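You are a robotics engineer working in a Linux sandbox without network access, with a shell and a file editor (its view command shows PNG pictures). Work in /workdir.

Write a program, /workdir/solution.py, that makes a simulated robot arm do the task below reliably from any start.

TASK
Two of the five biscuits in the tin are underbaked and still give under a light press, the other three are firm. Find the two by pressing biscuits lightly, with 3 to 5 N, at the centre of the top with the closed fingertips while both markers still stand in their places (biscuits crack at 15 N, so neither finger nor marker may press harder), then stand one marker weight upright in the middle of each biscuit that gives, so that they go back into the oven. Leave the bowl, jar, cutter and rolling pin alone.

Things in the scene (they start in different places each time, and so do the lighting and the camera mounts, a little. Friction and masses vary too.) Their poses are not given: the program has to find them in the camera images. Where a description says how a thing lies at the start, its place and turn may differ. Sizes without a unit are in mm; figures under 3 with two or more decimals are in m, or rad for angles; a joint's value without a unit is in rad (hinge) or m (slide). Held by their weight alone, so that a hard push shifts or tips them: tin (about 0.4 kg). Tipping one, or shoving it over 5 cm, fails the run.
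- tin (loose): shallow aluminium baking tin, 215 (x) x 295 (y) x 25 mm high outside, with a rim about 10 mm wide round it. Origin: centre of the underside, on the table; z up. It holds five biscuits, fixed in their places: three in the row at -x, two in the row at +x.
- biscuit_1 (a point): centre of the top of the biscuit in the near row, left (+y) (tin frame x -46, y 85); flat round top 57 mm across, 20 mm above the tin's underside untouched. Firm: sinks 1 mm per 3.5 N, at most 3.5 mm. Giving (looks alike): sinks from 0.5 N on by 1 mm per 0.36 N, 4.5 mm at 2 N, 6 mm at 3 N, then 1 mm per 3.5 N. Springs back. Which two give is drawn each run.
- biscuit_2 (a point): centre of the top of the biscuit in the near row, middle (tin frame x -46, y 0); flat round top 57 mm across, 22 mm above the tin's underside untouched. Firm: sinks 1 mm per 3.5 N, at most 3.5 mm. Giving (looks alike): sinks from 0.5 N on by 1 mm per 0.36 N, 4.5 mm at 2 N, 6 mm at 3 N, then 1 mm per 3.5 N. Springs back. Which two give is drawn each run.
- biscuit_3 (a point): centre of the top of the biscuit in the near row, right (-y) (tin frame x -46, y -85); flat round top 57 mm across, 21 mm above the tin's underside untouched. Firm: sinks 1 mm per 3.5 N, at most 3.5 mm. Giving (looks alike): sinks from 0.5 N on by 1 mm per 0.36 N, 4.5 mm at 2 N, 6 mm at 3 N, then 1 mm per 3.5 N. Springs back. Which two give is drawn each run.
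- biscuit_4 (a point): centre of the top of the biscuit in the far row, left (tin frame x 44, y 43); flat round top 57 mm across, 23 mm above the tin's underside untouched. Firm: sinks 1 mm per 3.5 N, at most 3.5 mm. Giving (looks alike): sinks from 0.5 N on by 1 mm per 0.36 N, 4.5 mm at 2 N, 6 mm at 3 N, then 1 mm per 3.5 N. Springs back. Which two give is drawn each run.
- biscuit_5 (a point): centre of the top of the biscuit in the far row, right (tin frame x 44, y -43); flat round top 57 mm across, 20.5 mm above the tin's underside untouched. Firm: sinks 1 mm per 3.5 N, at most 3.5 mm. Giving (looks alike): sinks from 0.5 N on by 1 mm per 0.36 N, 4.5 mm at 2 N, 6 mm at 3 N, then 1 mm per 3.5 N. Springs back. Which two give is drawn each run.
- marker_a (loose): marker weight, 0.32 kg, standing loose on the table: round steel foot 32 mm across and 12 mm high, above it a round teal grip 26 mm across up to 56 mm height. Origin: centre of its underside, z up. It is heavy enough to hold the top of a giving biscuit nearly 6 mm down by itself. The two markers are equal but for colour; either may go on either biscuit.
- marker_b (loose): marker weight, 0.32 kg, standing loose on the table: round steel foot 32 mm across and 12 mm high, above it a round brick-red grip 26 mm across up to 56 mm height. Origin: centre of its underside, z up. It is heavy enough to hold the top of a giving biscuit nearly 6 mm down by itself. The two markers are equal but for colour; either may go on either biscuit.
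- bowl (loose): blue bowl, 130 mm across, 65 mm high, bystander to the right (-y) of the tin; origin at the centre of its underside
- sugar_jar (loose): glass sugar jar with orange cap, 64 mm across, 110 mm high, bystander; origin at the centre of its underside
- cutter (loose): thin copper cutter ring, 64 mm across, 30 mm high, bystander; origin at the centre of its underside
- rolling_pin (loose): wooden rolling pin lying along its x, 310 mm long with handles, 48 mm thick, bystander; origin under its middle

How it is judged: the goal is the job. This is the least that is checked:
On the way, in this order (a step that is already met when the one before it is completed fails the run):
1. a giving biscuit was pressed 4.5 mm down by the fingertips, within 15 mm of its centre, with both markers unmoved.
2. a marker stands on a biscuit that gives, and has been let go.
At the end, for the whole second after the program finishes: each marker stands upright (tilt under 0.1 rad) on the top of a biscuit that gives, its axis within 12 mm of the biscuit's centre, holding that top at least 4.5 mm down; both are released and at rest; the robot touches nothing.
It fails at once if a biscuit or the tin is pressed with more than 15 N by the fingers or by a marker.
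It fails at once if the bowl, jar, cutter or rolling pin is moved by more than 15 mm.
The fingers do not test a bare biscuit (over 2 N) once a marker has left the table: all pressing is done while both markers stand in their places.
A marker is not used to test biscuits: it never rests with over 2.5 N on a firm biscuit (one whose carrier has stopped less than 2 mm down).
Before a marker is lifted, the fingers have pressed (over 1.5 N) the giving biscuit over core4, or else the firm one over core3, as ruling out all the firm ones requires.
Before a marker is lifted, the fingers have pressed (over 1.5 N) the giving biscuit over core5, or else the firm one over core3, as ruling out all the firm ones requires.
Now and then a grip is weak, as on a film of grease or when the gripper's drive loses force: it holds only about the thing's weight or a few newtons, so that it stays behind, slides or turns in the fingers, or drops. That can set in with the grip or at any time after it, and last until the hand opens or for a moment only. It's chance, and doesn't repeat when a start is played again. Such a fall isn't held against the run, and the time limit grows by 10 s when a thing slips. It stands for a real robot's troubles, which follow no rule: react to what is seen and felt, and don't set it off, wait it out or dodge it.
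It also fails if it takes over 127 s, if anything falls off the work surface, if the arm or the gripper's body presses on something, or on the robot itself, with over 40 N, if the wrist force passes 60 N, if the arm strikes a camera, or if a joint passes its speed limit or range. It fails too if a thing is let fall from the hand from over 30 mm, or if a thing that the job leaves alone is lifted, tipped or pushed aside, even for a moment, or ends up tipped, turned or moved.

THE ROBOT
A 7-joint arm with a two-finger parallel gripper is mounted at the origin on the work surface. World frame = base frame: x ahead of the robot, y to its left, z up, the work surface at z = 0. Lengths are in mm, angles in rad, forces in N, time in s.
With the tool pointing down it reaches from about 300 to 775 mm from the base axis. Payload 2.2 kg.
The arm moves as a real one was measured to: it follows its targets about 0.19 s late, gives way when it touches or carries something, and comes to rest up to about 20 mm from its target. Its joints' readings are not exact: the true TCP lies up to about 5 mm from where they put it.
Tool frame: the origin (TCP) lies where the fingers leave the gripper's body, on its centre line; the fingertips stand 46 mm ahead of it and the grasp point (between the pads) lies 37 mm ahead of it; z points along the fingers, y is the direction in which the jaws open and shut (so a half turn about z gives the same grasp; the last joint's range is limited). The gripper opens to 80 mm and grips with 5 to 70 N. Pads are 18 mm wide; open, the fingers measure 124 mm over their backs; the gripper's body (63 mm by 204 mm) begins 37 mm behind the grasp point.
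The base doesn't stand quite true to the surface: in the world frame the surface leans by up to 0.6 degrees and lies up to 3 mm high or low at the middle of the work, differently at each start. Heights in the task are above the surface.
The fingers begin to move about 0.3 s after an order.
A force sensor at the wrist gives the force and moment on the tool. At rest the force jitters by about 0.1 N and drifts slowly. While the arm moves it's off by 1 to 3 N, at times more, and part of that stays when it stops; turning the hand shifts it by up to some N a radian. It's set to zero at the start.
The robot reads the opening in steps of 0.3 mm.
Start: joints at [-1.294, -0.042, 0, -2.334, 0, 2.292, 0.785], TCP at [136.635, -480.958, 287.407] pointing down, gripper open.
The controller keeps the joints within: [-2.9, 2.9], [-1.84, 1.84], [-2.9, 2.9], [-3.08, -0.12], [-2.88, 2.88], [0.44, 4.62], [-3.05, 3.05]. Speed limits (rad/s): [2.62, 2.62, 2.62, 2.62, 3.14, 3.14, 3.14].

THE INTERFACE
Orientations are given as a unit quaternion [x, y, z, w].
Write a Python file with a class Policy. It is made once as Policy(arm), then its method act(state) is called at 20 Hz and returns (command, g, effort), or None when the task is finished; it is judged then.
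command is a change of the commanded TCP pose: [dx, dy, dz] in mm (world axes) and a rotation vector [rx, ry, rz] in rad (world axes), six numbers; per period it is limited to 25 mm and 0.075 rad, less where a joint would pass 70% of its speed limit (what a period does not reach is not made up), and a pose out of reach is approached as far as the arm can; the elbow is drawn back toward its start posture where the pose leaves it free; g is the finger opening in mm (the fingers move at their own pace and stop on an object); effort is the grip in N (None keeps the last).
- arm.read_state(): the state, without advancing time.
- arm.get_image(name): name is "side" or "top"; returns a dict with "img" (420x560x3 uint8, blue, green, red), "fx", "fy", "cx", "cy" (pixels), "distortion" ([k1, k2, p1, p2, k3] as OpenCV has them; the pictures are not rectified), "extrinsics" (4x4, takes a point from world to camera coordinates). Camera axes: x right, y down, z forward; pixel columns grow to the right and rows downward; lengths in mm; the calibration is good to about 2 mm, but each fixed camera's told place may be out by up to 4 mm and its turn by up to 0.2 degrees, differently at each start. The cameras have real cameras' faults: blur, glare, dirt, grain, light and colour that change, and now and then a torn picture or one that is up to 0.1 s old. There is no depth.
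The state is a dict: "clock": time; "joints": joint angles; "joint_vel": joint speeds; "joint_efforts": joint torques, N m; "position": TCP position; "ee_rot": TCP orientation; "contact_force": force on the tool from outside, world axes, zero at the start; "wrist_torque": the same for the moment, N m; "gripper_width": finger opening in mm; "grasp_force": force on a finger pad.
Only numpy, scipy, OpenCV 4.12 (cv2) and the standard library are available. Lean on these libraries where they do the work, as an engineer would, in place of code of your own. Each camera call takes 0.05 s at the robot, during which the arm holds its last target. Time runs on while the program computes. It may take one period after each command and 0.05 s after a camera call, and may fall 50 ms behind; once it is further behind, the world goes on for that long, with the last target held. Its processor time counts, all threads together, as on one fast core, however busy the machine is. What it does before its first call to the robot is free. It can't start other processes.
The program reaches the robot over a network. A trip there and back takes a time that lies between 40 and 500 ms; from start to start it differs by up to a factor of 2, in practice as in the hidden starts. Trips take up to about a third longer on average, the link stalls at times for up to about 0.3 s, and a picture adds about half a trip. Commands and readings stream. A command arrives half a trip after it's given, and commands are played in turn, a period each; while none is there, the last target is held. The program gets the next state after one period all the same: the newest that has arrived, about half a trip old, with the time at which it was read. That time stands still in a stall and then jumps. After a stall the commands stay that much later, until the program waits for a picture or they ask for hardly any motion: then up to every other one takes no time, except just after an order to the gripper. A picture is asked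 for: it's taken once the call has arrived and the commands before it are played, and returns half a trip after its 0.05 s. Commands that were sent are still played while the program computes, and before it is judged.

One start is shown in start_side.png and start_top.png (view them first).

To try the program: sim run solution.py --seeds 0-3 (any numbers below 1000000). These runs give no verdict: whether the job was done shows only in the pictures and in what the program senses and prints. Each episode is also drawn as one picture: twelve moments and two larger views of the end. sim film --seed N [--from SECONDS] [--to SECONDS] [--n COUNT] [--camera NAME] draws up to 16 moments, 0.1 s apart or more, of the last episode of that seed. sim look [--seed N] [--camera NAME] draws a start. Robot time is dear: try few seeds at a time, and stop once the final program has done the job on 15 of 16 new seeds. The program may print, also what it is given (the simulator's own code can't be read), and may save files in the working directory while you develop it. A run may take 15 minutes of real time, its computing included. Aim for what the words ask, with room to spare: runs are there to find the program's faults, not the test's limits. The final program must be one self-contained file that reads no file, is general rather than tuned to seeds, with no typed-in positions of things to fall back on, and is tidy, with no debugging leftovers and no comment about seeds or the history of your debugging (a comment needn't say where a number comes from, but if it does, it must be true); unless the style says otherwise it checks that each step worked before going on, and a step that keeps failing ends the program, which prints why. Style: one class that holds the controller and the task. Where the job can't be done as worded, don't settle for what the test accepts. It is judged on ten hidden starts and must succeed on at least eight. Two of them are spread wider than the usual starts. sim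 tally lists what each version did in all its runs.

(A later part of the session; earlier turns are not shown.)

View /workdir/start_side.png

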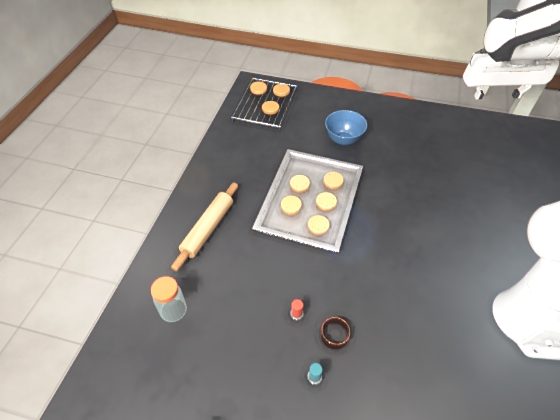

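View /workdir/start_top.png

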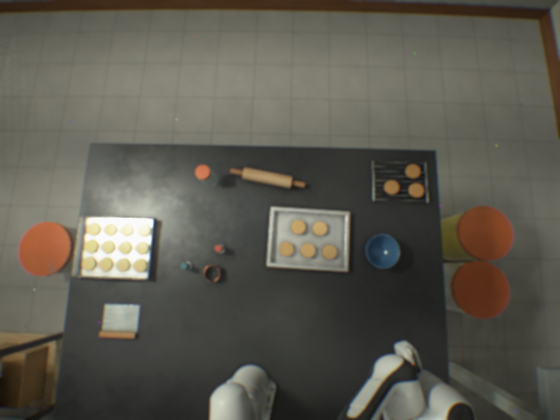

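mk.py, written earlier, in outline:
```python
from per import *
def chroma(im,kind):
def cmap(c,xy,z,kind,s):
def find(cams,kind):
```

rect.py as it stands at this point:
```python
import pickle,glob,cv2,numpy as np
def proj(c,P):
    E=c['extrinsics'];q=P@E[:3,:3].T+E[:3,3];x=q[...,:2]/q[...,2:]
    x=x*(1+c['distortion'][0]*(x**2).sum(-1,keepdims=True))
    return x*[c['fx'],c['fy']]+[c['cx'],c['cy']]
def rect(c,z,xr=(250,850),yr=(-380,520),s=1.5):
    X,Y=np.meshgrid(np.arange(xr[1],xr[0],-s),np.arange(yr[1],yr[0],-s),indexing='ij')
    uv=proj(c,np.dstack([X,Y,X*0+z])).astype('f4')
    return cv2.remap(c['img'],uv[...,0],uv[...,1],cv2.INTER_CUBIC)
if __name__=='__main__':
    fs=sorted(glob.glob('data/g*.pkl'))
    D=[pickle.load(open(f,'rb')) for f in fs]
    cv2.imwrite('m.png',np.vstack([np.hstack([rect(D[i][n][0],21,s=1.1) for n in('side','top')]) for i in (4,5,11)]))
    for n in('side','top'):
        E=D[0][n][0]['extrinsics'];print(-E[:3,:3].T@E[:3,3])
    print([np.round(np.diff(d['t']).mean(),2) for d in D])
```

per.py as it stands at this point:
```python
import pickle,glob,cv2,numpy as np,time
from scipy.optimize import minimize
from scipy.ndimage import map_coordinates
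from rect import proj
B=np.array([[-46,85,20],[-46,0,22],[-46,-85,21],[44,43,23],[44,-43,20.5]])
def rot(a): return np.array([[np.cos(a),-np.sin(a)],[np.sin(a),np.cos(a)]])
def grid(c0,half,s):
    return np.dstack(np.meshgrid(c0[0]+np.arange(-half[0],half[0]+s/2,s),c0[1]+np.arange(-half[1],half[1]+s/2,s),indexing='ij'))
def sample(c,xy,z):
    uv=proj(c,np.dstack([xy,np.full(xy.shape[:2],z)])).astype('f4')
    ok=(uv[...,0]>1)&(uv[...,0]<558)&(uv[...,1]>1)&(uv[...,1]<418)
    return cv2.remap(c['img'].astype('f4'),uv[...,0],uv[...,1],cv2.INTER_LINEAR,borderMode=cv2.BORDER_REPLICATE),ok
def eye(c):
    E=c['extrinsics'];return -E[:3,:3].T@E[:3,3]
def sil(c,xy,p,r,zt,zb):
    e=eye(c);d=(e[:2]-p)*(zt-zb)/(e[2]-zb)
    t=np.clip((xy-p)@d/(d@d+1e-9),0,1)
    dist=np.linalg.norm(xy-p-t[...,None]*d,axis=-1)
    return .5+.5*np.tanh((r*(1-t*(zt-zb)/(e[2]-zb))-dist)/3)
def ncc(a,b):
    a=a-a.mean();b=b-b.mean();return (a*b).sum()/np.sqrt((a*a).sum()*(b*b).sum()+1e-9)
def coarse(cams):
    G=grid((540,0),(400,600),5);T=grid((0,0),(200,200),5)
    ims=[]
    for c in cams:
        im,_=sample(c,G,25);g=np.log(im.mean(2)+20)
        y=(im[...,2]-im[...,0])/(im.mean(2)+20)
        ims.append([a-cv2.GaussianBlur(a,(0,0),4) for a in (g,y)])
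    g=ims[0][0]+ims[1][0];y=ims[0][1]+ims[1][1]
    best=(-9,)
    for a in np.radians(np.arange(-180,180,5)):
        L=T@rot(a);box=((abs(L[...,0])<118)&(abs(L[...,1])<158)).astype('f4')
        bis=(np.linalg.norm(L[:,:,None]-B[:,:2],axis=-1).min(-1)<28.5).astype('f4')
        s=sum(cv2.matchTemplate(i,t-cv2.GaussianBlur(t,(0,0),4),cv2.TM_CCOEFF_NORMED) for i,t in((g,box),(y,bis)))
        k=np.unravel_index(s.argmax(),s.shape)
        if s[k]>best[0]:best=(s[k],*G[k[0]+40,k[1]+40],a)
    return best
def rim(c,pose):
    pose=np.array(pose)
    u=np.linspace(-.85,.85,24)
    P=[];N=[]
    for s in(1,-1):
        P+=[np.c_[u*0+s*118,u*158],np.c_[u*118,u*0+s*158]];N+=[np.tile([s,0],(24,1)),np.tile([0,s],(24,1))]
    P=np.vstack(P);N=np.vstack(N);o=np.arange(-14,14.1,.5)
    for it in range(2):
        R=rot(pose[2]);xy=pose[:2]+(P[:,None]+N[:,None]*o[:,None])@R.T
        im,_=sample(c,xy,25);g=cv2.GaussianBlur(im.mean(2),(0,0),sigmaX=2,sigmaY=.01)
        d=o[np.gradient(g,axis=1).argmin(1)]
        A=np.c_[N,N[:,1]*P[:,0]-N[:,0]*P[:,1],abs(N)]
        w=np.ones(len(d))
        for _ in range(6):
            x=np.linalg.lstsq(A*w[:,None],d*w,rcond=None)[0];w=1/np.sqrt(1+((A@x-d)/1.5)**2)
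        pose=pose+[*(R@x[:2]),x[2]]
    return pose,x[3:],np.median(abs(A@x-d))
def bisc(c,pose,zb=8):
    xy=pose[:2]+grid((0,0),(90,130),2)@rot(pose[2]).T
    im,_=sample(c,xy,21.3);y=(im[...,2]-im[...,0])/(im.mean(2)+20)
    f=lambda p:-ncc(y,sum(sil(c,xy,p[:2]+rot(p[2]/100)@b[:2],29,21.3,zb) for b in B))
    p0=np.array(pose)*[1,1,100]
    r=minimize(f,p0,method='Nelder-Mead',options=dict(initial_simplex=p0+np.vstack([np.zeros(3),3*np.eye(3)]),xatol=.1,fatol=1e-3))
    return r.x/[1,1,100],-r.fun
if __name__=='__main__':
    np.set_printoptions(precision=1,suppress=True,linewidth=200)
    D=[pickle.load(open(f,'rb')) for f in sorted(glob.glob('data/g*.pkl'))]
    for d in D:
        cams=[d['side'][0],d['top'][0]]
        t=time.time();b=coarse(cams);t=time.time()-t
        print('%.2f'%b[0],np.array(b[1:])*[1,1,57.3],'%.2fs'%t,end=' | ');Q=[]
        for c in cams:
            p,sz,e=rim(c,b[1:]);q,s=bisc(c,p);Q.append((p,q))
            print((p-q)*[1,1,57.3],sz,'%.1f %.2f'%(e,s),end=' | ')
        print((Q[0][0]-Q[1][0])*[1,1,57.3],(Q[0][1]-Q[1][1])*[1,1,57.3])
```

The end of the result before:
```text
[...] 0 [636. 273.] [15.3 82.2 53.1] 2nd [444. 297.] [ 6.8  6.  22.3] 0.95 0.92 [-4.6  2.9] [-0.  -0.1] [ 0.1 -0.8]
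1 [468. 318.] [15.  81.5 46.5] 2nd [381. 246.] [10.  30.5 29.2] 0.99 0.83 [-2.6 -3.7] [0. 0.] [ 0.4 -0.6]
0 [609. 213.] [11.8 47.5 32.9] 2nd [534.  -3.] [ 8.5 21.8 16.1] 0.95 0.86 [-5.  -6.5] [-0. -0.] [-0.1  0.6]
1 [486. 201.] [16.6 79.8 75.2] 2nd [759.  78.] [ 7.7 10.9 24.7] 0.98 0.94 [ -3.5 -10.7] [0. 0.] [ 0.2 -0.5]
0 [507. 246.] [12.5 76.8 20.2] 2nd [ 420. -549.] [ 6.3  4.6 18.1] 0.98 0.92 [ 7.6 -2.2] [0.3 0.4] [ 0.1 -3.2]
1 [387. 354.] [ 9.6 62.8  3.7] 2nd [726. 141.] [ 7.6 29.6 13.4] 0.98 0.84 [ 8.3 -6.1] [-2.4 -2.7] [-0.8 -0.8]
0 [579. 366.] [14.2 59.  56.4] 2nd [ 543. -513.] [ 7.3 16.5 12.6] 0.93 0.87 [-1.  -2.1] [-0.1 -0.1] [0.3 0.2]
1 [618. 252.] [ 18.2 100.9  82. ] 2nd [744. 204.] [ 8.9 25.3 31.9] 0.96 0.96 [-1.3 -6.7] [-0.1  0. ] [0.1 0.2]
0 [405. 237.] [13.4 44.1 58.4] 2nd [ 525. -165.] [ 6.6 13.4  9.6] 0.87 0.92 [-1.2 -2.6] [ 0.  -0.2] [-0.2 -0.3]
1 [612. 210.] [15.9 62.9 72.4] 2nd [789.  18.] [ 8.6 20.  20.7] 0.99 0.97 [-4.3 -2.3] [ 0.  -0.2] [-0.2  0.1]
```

```bash
cd /workdir; cat > z.py <<'E'
from mk import *
D=[pickle.load(open(f,'rb')) for f in sorted(glob.glob('data/g*.pkl'))]
rows=[]
for d in D[:12]:
    cams=[d['side'][0],d['top'][0]];r=[]
    for kind in(0,1):
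        p=find(cams,kind)[0][0]
        for c in cams:
            q,_=fit(c,p,kind);xy=grid(q,(50,50),.5)[::-1,::-1];im,_=sample(c,xy,56);im=im.astype('u1').copy()
            cv2.circle(im,(100,100),26,(0,255,0),1);r.append(im)
    rows.append(np.hstack(r))
cv2.imwrite('m.png',np.hstack([np.vstack(rows[:6]),np.vstack(rows[6:])]))
E
python3 z.py
```

View /workdir/m.png

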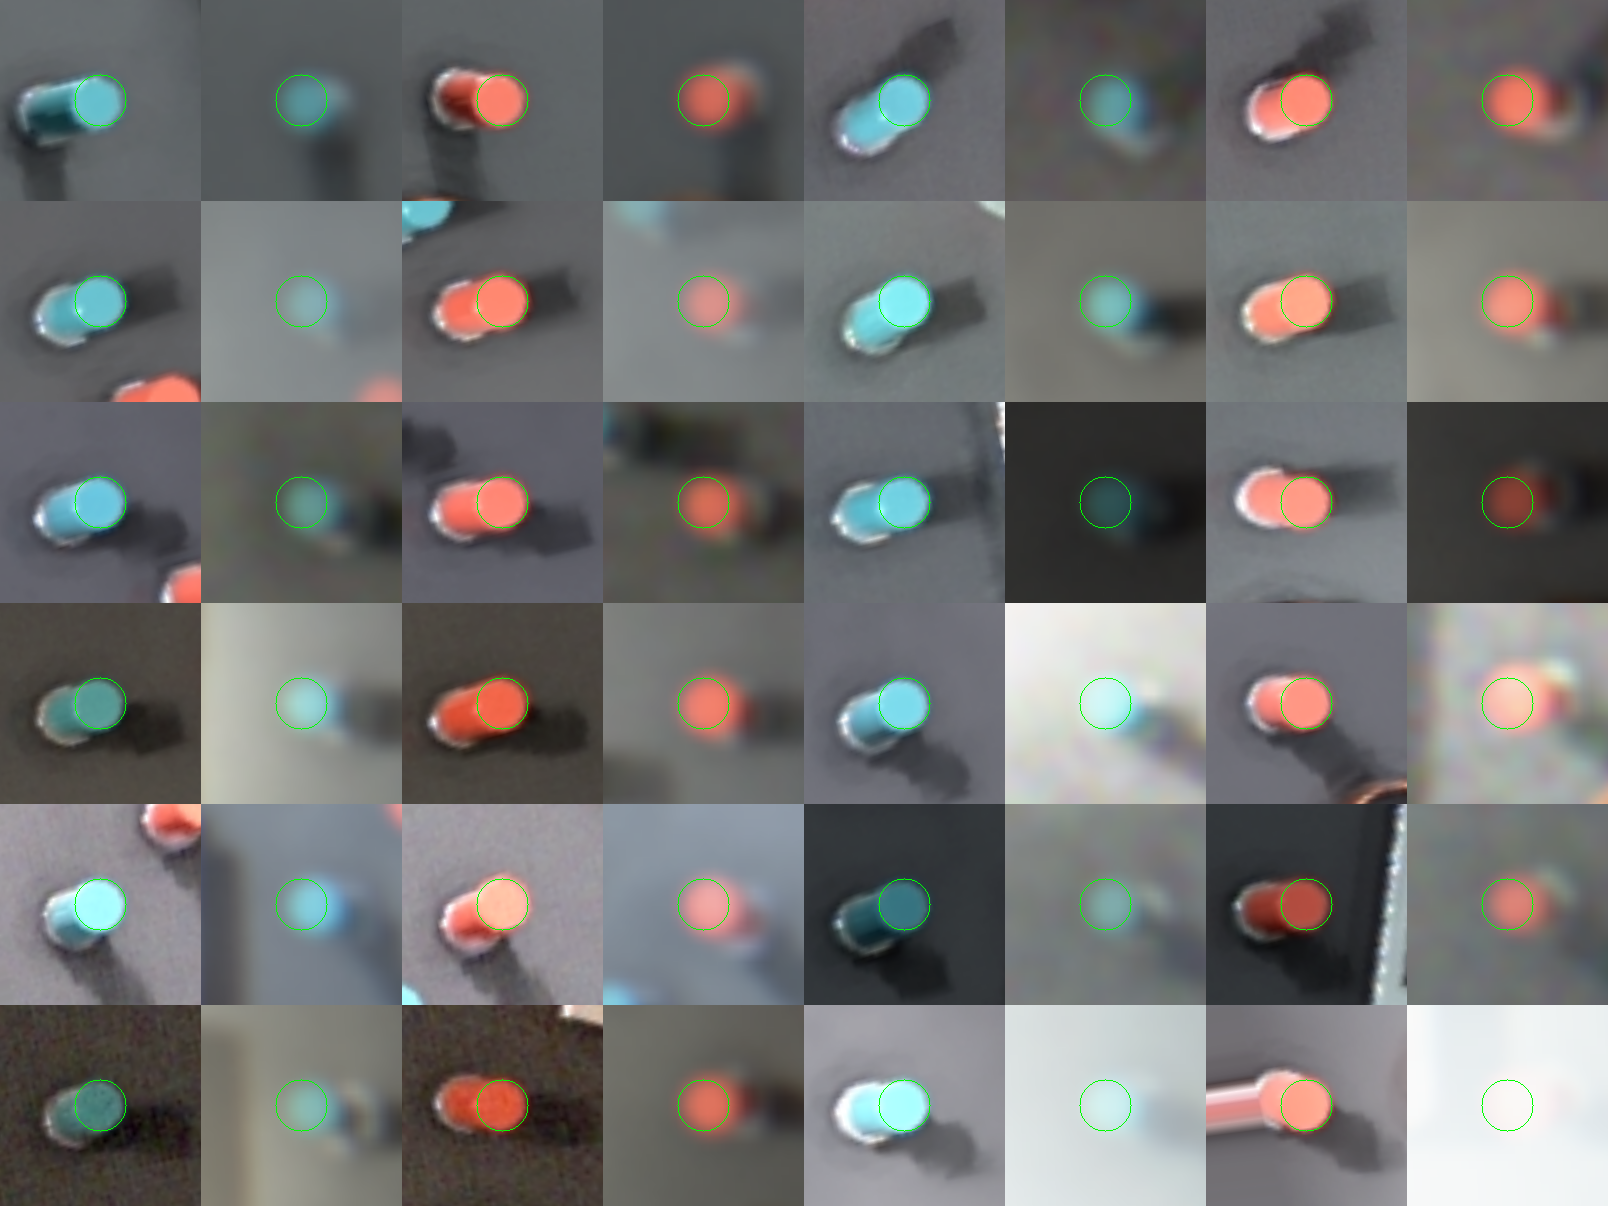

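```bash
cd /workdir; python3 - <<'E'
src=open('per.py').read().split("if __name__")[0].replace("from rect import proj\n","")
pr=open('rect.py').read().split("def rect")[0]
open('exp1.py','w').write(pr+src+'''
from scipy.spatial.transform import Rotation as Ro
class Policy:
    def __init__(s,arm):
        s.arm=arm;s.gen=s.task();s.log=[];s.g=80;s.tag='';s.ims=[]
    def act(s,st):
        s.st=st
        c=next(s.gen,None)
        if c is None:
            pickle.dump((s.log,s.ims),open('data/e%d.pkl'%abs(int(s.ims[0]['extrinsics'][0,3]*100)),'wb'));return None
        s.cmd=s.cmd+c[:3]
        s.log.append((s.tag,s.cmd.copy(),st))
        return c,s.g,20
    def mv(s,p,T,dy=0):
        n=int(T*20);d=p-s.cmd;u=np.linspace(0,1,n+1);w=np.diff(u**3*(10-15*u+6*u*u))
        for k in w: yield np.r_[d*k,0,0,dy*k]
    def hold(s,T):
        for i in range(int(T*20)): yield np.zeros(6)
    def task(s):
        s.cmd=s.st['position'].copy()
        cams=[s.arm.get_image(n) for n in('side','top')];s.ims+=cams
        b=coarse(cams);pose=(rim(cams[0],b[1:])[0]+rim(cams[1],b[1:])[0])/2
        print(pose,s.ims[0]['extrinsics'][0,3])
        s.g=0
        for i in range(5):
            p=np.r_[pose[:2]+rot(pose[2])@B[i,:2],B[i,2]+46]
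            s.tag='move%d'%i
            if i==0:
                yield from s.mv(p+[0,0,100],3.5,np.radians(74+90))
                yield from s.hold(1)
            yield from s.mv(p+[0,0,35],1.2)
            yield from s.hold(1.5)
            e=p+[0,0,35]-s.st['position'];print(i,e,Ro.from_quat(s.st['ee_rot']).as_matrix()[:,2])
            yield from s.mv(s.cmd+e+[0,0,-23],1.)
            yield from s.hold(1.5)
            f0=s.st['contact_force'][2];s.tag='press%d'%i
            v=[3,3,5,5,2][i]
            for k in range(400):
                if s.st['contact_force'][2]-f0>4 or s.st['position'][2]<p[2]-13:break
                yield np.r_[0,0,-v/20,0,0,0]
            s.tag='hold%d'%i
            yield from s.hold(1.5)
            if i in(0,3):s.ims+=[s.arm.get_image('side')]
            s.tag='up%d'%i
            yield from s.mv(s.cmd+[0,0,30],.8)
''')
E
sim run exp1.py --seeds 0-1; ls data/e* pics; python3 -c "import matplotlib"
```

```text
seed 0: ran (87.45 s, 0.12 s of it while the program computed)
  peaks (forces smoothed over 0.04 s; joint_speed as a share of its limit): {'wrist_N': 6.23, 'joint_speed': 0.27}
  printed:
    [ 4.62801767e+02 -1.09610812e+02 -2.92511672e-01] 565.0345880299257
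    0 [ 6.01113594  0.61499539 -0.70089031] [-0.01374472  0.00360047 -0.99989905]
    1 [-4.63168253 -0.42987567  7.76483113] [ 0.00554346 -0.00980176 -0.9999366 ]
    2 [ 0.94038472 -2.4962129   7.48999209] [ 0.0040608  -0.01069452 -0.99993457]
    3 [5.07361645 0.49383879 0.7091763 ] [ 0.01485423  0.00579079 -0.9998729 ]
    4 [-5.32448066  0.90782483  8.916528  ] [ 0.00666498 -0.01257889 -0.99989867]
seed 1: ran (85.93 s, 0.12 s of it while the program computed)
  peaks (forces smoothed over 0.04 s; joint_speed as a share of its limit): {'wrist_N': 6.11, 'joint_speed': 0.26}
  printed:
    [ 6.31138664e+02 -1.55872210e+02  2.68481513e-01] 575.8873273193029
    0 [ 6.49509656 -0.47673913  0.65378898] [-0.01510461 -0.00265223 -0.9998824 ]
    1 [ 3.7889619  -1.58941317  2.54931781] [ 0.0090426  -0.01618158 -0.99982818]
    2 [ 4.62336413 -2.32747025  1.51408243] [ 0.00576298 -0.01866904 -0.99980911]
    3 [ 0.78582041 -0.6093995   8.80962088] [ 1.37851270e-02  3.34234034e-04 -9.99904925e-01]
    4 [ 4.81202653 -1.12163677  1.86854398] [ 0.00735199 -0.01753861 -0.99981916]
seed 0 drawn, picture: /workdir/pics/film_16_0.png
seed 1 drawn, picture: /workdir/pics/film_16_1.png
2 run
data/e56503.pkl
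data/e57588.pkl

pics:
film_16_0.png
film_16_1.png
look_1.png
look_2.png
Traceback (most recent call last):
  File "<string>", line 1, in <module>
    import matplotlib
ModuleNotFoundError: No module named 'matplotlib'
```

```bash
cd /workdir; cat > pl.py <<'E'
import numpy as np,cv2
def panel(t,ys,w=1600,h=200,title='',rng=None):
    im=np.full((h,w,3),255,'u1');lo,hi=rng or (min(np.min(y) for y in ys),max(np.max(y) for y in ys))
    st=10**np.floor(np.log10((hi-lo)/2.5+1e-9));st*=2 if (hi-lo)/st>12 else 1
    Y=lambda y:(h-5-(np.clip(y,lo,hi)-lo)/(hi-lo+1e-9)*(h-10)).astype(int);X=lambda x:((x-t[0])/(t[-1]-t[0])*(w-40)+35).astype(int)
    for v in np.arange(np.ceil(lo/st)*st,hi,st):
        y=int(Y(np.array(v)));cv2.line(im,(30,y),(w,y),(225,)*3);cv2.putText(im,'%g'%round(v,4),(0,y+3),0,.35,(0,0,0))
    dt=1 if t[-1]-t[0]<45 else 5
    for v in np.arange(np.ceil(t[0]/dt)*dt,t[-1],dt):
        x=int(X(np.array(v)));cv2.line(im,(x,0),(x,h),(235,)*3);cv2.putText(im,'%d'%v,(x,h-2),0,.35,(0,0,0))
    for y,c in zip(ys,[(0,0,220),(0,150,0),(220,0,0),(0,0,0)]):cv2.polylines(im,[np.c_[X(t),Y(np.array(y))].astype('i4')],0,c,1,cv2.LINE_AA)
    cv2.putText(im,title,(50,14),0,.5,(0,0,0));im[-1]=0;return im
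E
cat > p1.py <<'E'
from pl import *
import pickle
o=[]
for f in('data/e56503.pkl','data/e57588.pkl'):
    L,ims=pickle.load(open(f,'rb'));t=np.array([l[2]['clock'] for l in L]);C=np.array([l[1] for l in L]);P=np.array([l[2]['position'] for l in L]);F=np.array([l[2]['contact_force'] for l in L])
    o+=[panel(t,[C[:,2],P[:,2]],rng=(45,110),title='z cmd/pos',h=250),panel(t,(C-P).T,rng=(-14,14),title='err',h=250),panel(t,F.T,title='F',h=300)]
cv2.imwrite('m.png',np.vstack(o))
E
python3 p1.py
```

View /workdir/m.png

View /workdir/pics/film_16_0.png

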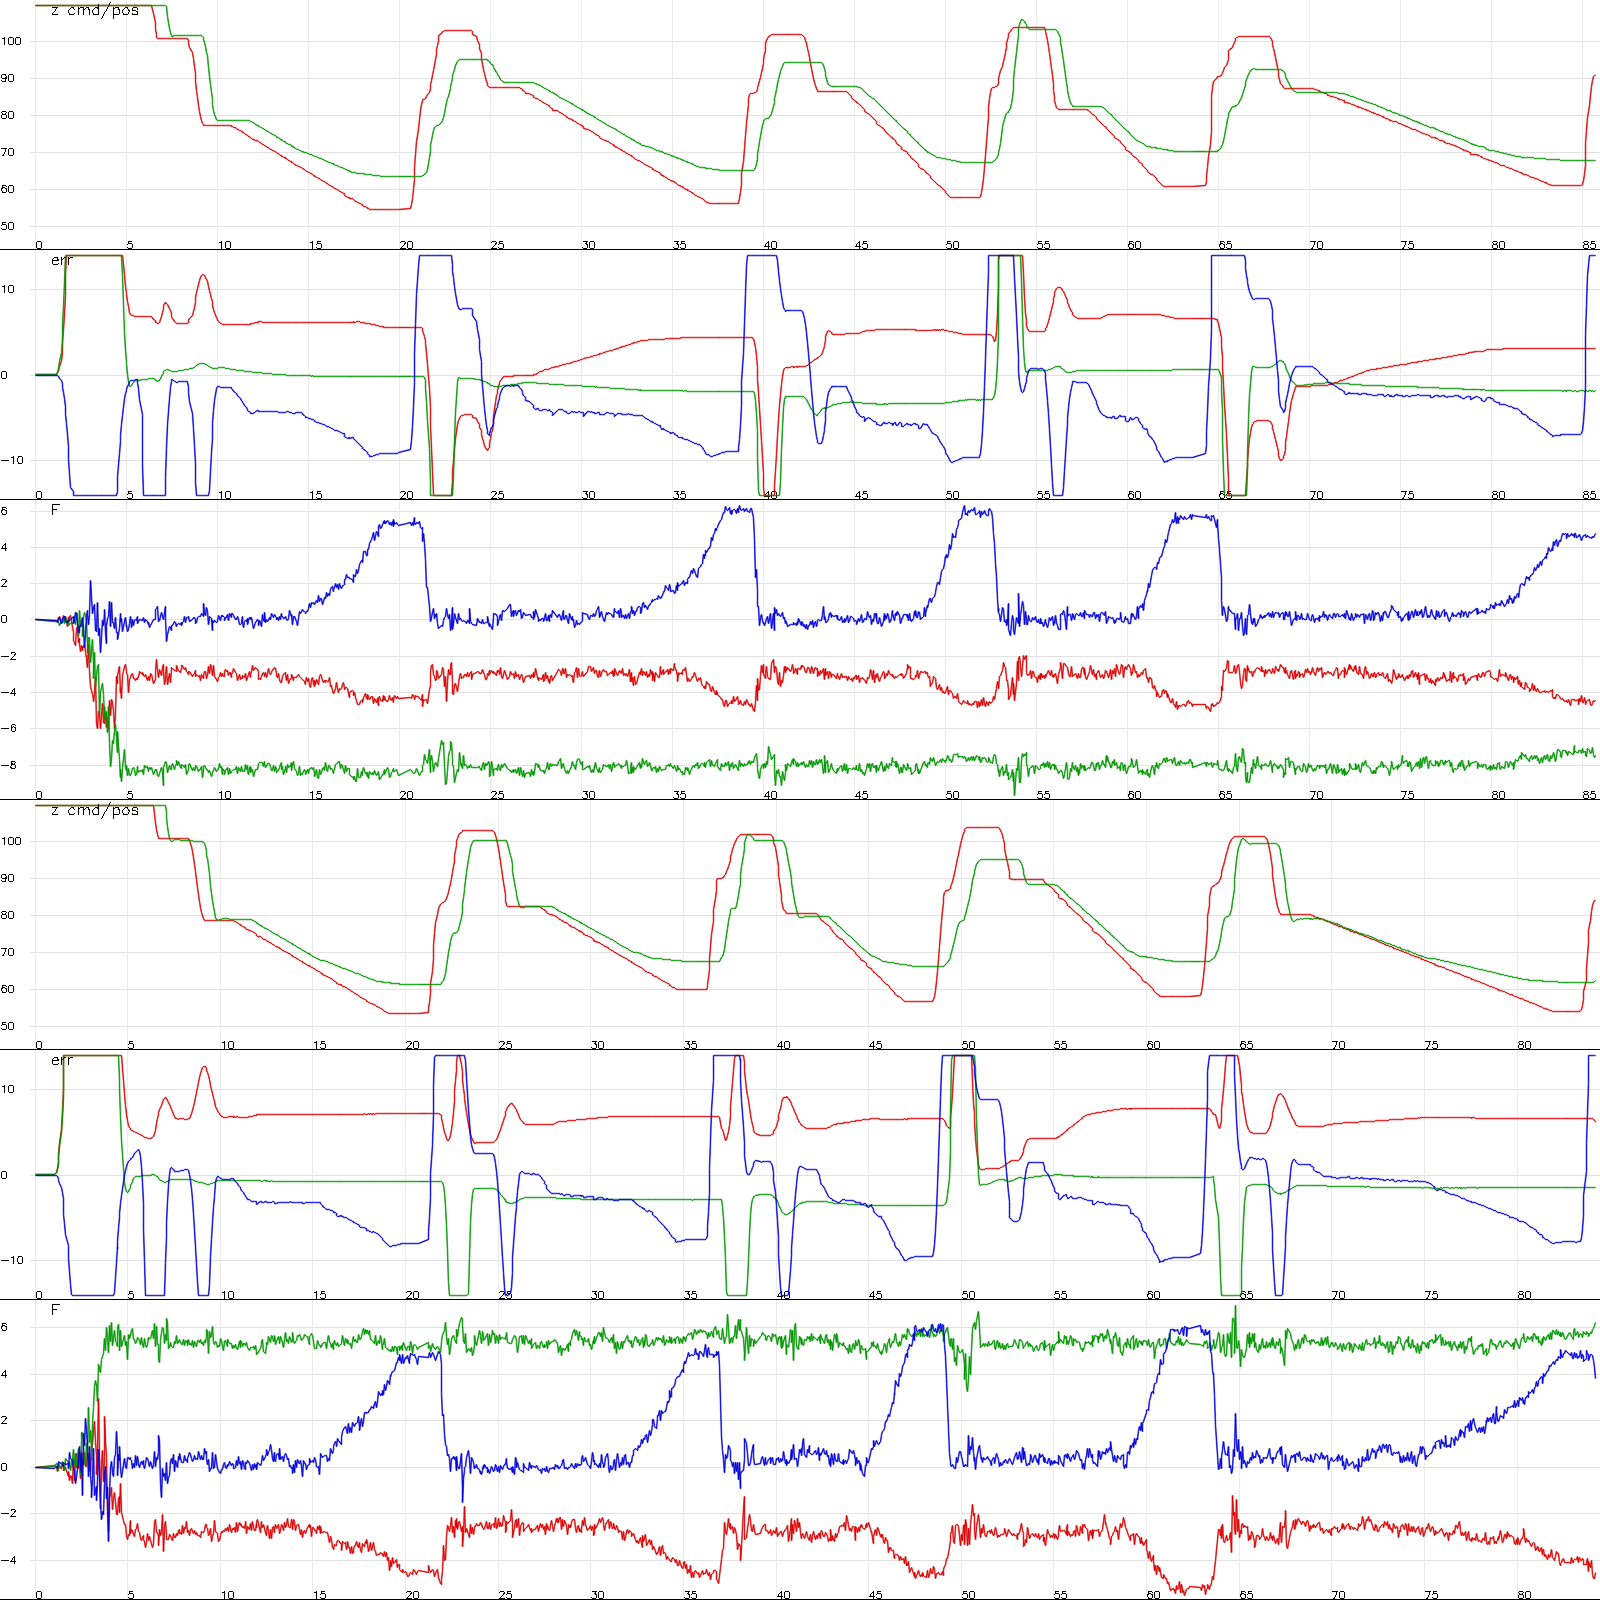

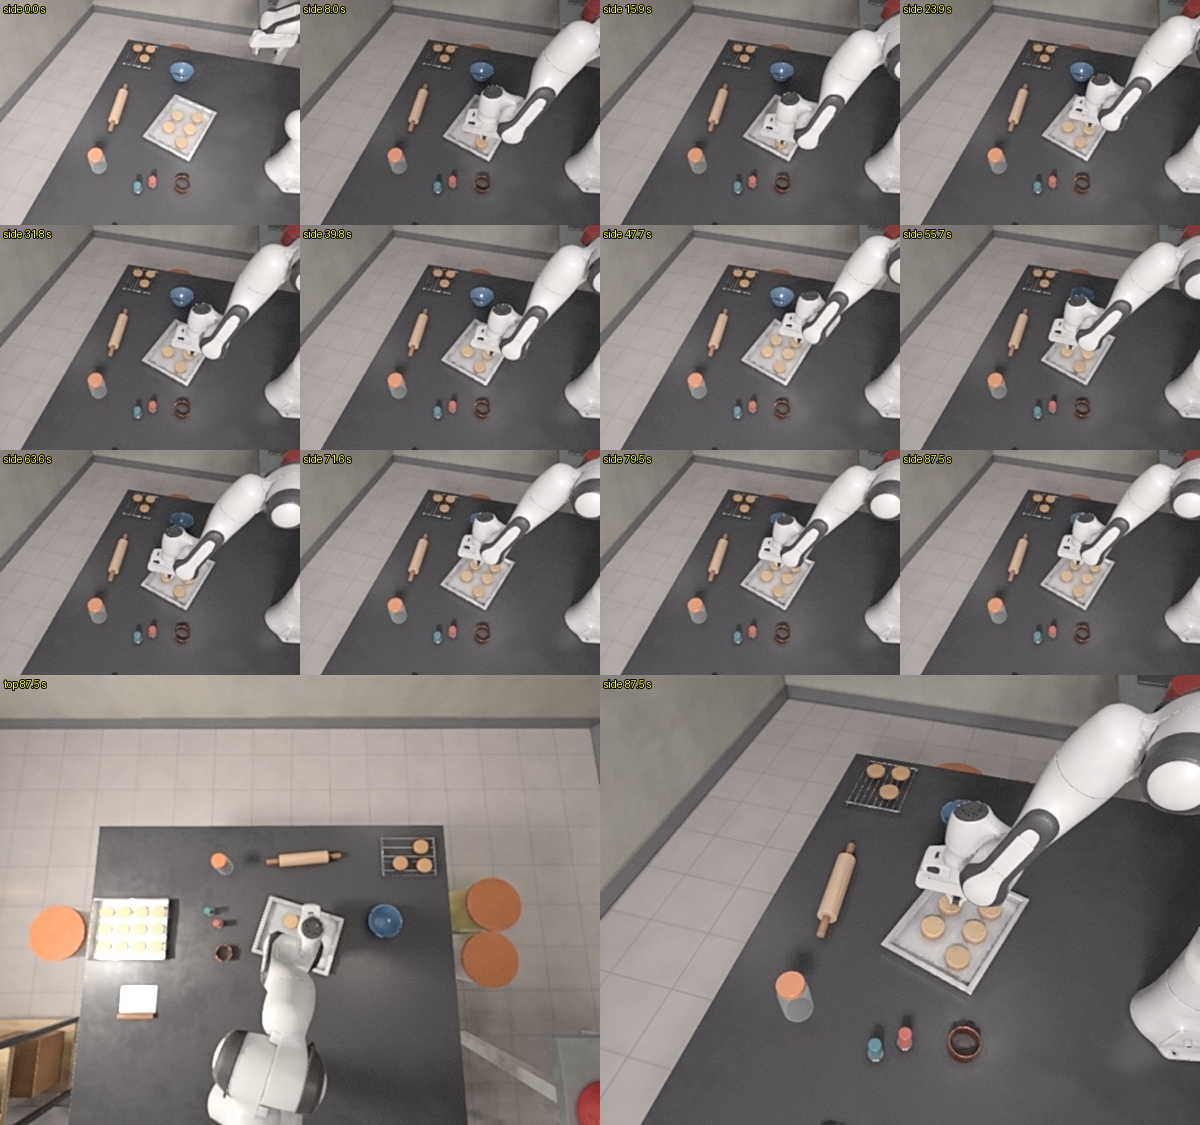

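```bash
cd /workdir; cat > p2.py <<'E'
from pl import *
from per import *
o=[];cr=[]
np.set_printoptions(precision=1,suppress=True,linewidth=200)
for f in('data/e56503.pkl','data/e57588.pkl'):
    L,ims=pickle.load(open(f,'rb'));tag=np.array([l[0] for l in L]);t=np.array([l[2]['clock'] for l in L]);C=np.array([l[1] for l in L]);P=np.array([l[2]['position'] for l in L]);F=np.array([l[2]['contact_force'] for l in L])
    im=np.full((400,800,3),255,'u1')
    for v in range(-8,12,2):cv2.line(im,(300+v*35,0),(300+v*35,400),(220,)*3)
    for v in range(0,7):cv2.line(im,(0,350-50*v),(800,350-50*v),(220,)*3)
    for i,c in enumerate([(0,0,220),(0,150,0),(220,0,0),(0,0,0),(200,0,200)]):
        k=(tag=='press%d'%i)|(tag=='hold%d'%i)
        for z,ff in zip(P[k,2]-46-B[i,2],F[k,2]):cv2.circle(im,(int(300+35*z),int(350-50*ff)),2,c,-1)
    o.append(im)
    print(np.unique(np.round(np.diff(t),2),return_counts=True), [l[2]['gripper_width'] for l in L[:200:10]])
    for j,i in((2,0),(3,3)):
        p=P[tag=='hold%d'%i][-1];u=proj(ims[j],p-[0,0,46]);x,y=u.astype(int)
        c=cv2.resize(ims[j]['img'][y-50:y+30,x-40:x+40],None,fx=5,fy=5,interpolation=cv2.INTER_CUBIC);cv2.circle(c,(int((u[0]-x+40.5)*5),int((u[1]-y+50.5)*5)),3,(0,255,0),-1);cr.append(c)
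cv2.imwrite('m.png',np.vstack([np.hstack(o),np.hstack(cr)]))
E
python3 p2.py
```

View /workdir/m.png

```text
(array([0. , 0. , 0. , 0. , 0. , 0.1, 0.1, 0.1, 0.1, 0.1, 0.1, 0.1, 0.1, 0.1, 0.1, 0.1, 0.2, 0.2, 0.2, 0.2, 0.2, 0.2, 0.3, 0.3, 0.7, 0.8, 1.2]), array([  73,   41,   78,  104,  102, 1020,   54,   40,   42,   22,   12,   21,   23,    6,    7,    1,    6,    1,    2,    2,    2,    1,    1,    1,    1,    1,    1])) [80.47800000000001, 80.47800000000001, 54.774, 9.792, 0.306, 0.306, 0.306, 0.306, 0.306, 0.306, 0.306, 0.306, 0.306, 0.306, 0.306, 0.306, 0.306, 0.306, 0.306, 0.306]
(array([0. , 0. , 0. , 0. , 0. , 0.1, 0.1, 0.1, 0.1, 0.1, 0.1, 0.1, 0.1, 0.1, 0.1, 0.1, 0.2, 0.2, 0.2, 0.2, 0.6, 0.6, 1.1]), array([ 42,  25,  68, 116, 135, 987,  75,  70,  40,  21,  13,  12,  12,   4,   8,   4,   3,   1,   1,   1,   1,   1,   1])) [80.47800000000001, 80.47800000000001, 46.51200000000001, 1.53, 0.306, 0.306, 0.306, 0.306, 0.306, 0.306, 0.306, 0.306, 0.306, 0.306, 0.306, 0.306, 0.306, 0.306, 0.306, 0.306]
```

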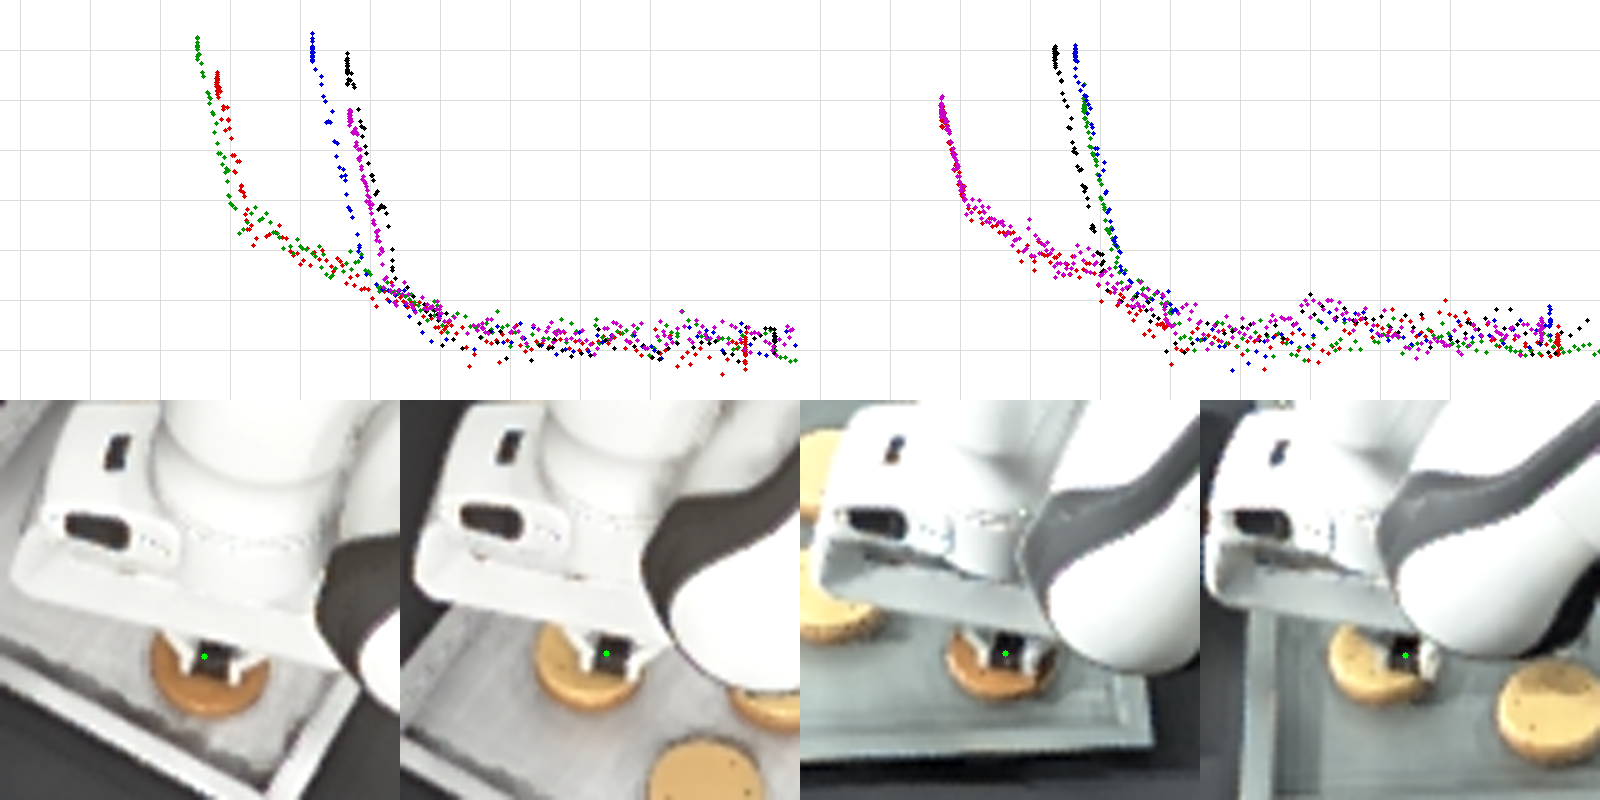

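```bash
cd /workdir; cat > t3.py <<'E'
from mk import *
np.set_printoptions(precision=1,suppress=True,linewidth=200)
D=[pickle.load(open(f,'rb')) for f in sorted(glob.glob('data/g*.pkl'))]
def nm(f,p,step):
    r=minimize(f,p,method='Nelder-Mead',options=dict(initial_simplex=p+np.vstack([np.zeros(len(p)),np.diag(step)]),xatol=.1,fatol=1e-3));return r.x,r.fun
def rim2(c,pose):
    g=cv2.GaussianBlur(np.log(c['img'].mean(2)+20),(0,0),.6)
    u=np.linspace(-.9,.9,40)
    def ring(d):return np.vstack([np.c_[u*0+s*(118+d),u*158] for s in(1,-1)]+[np.c_[u*118,u*0+s*(158+d)] for s in(1,-1)])
    def val(p,d):
        uv=proj(c,np.c_[p[:2]+ring(d)@rot(p[2]/100).T,np.full(160,25)]);return map_coordinates(g,uv.T[::-1],order=1)
    p=np.array(pose)*[1,1,100]
    for d in(5,2.5):p,f=nm(lambda p:(val(p,d)-val(p,-d)).mean(),p,[4,4,3])
    return p/[1,1,100],f
def roundthing(cams,z,feat,tmpl,tin):
    G=grid((540,0),(340,600),4);T=np.linalg.norm(grid((0,0),(48,48),4),axis=-1);S=[]
    for c in cams:
        im,ok=sample(c,G,z);k=tmpl(T).astype('f4');k=k/k.sum()-(1-k)/(1-k).sum()
        S.append(np.maximum(cv2.filter2D(feat(im),-1,k),0)*ok)
    s=np.sqrt(S[0])+np.sqrt(S[1]);L=(G-tin[:2])@rot(tin[2]);s[(abs(L)<[140,180]).all(-1)]=0
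    out=[]
    for i in range(2):
        k=np.unravel_index(s.argmax(),s.shape);out.append(np.r_[G[k],s[k]]);s[np.linalg.norm(G-G[k],axis=-1)<60]=0
    return out
for d in D:
    cams=[d['side'][0],d['top'][0]];b=coarse(cams)
    R=[rim2(c,b[1:]) for c in cams]
    print(*[(r[0]-bisc(c,r[0])[0])*[1,1,57] for r,c in zip(R,cams)],np.array([r[1] for r in R]),(R[0][0]-R[1][0])*[1,1,57],
     'jar',*roundthing(cams,110,lambda im:im[...,2]-im[...,0],lambda T:T<32,R[0][0]),'cut',*roundthing(cams,27,lambda im:im[...,2]-im[...,1],lambda T:abs(T-31)<4,R[0][0]),
     [round(float(np.abs(cv2.blur(d[n][0]['img'].astype('f4')-d[n][1]['img'],(3,3))).mean((1,2)).max()),1) for n in('side','top')])
E
python3 t3.py
```

```text
[ 0.8 -2.6 -0.3] [ 0.8  0.7 -0.1] [-0.7 -0.3] [ 1.5 -4.9  0.1] jar [748.  236.   20.9] [ 736.  -516.    15.4] cut [332.  224.    8.6] [392.  204.    7.7] [2.3, 0.3]
[-0.  -2.  -0.1] [-1.7 -0.3  0.3] [-0.8 -0.3] [-4.4  1.4 -0.3] jar [760.  196.   21.3] [ 736.  -520.    15.6] cut [404.  184.   10.4] [792.  216.    7.6] [0.2, 0.2]
[ 0.5 -1.8 -0.2] [-0.4 -0.3 -0.1] [-0.7 -0.3] [ 3.2  9.5 -0. ] jar [744.  240.   21.5] [ 740.  -516.    16.3] cut [420.  224.    9.6] [880.  -44.    7.8] [0.2, 4.2]
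[ 0.8 -0.2 -0.1] [-0.3  1.6  0.2] [-0.7 -0.3] [-0.3  4.4 -0.4] jar [748.  220.   22.1] [ 736.  -524.    15.6] cut [412.  256.    9.9] [772.  240.    8.2] [1.1, 1.8]
[ 3.8 -6.1 -0.2] [-0.   0.5 -0.2] [-0.7 -0.3] [2.1 1.3 0.3] jar [788.  252.   15.8] [ 732.  -516.    14.5] cut [392.  212.    9.6] [ 772.  -536.     7.4] [2.4, 0.2]
[ 0.8 -1.2 -0.1] [-0.6 -0.3 -0.1] [-0.9 -0.3] [3.  2.9 0.4] jar [756.  232.   21.9] [ 740. -524.   16.] cut [340. 200.   9.] [780.  256.    8.7] [8.1, 10.4]
[-0.3 -3.3  0.3] [-0.3 -0.2  0.2] [-0.7 -0.3] [ 2.6  3.  -0.2] jar [784.  268.   21.3] [ 736.  -524.    15.8] cut [360.  172.   10.5] [ 772.  -544.     8.2] [22.8, 13.6]
[ 0.7 -4.9 -0.4] [-0.3  0.5  0.2] [-0.6 -0.3] [ 2.9  4.  -0.2] jar [736.  180.   19.7] [ 736.  -524.    16.4] cut [420.  248.   10.7] [760. 204.   8.] [8.5, 0.5]
[ 0.1 -0.7 -0.1] [-0.5  0.4  0.1] [-0.6 -0.3] [-2.1 -1.5  0. ] jar [768. 228.  20.] [ 736.  -528.    13.2] cut [312. 200.   9.] [ 772.  -544.     7.2] [0.9, 8.1]
[ 1. -4. -0.] [ 2.1  4.2 -0.1] [-0.7 -0.2] [-3.   8.2  0.5] jar [ 740.  -512.    15.6] [776.  224.   14.3] cut [396.  264.   10.5] [440.  308.    7.4] [3.3, 6.9]
[ 0.2 -0.1  0. ] [ 0.2  0.8 -0.2] [-1.  -0.3] [-4.8 -0.5  0. ] jar [772.  256.   19.1] [ 736. -520.   13.] cut [352. 240.   8.] [516.  196.    7.1] [0.3, 3.4]
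[  1.  -21.9  -0.3] [-1.6  1.2 -0. ] [-0.5 -0.2] [ 9.   3.9 -0.2] jar [ 736.  -524.    15.6] [732.  156.   15.1] cut [ 768.  -540.     8.7] [392.  248.    8.6] [49.2, 30.9]
[ 0.  -0.4  0. ] [0.5 1.  0. ] [-0.9 -0.3] [1.5 1.8 0.5] jar [748.  212.   20.9] [ 740.  -524.    15.7] cut [412. 288.   9.] [772.  232.    8.7] [22.4, 1.3]
[ 0.1 -0.9 -0.2] [-1.3  0.1  0.1] [-0.6 -0.3] [-0.3  7.7  0.2] jar [780.  240.   20.6] [ 740.  -516.    15.7] cut [376.  164.    9.5] [808.  264.    9.5] [21.9, 1.5]
```

```bash
cd /workdir; python3 - <<'E'
import pickle,glob,cv2,numpy as np
D=[pickle.load(open(f,'rb')) for f in sorted(glob.glob('data/g*.pkl'))]
rows=[]
for i in(6,11,12,13):
    a,b=[D[i]['side'][k]['img'] for k in(0,1)]
    rows.append(np.hstack([a,b,np.clip(128+2*(a.astype(int)-b),0,255).astype('u1')]))
cv2.imwrite('m.png',np.vstack(rows))
E
```

View /workdir/m.png

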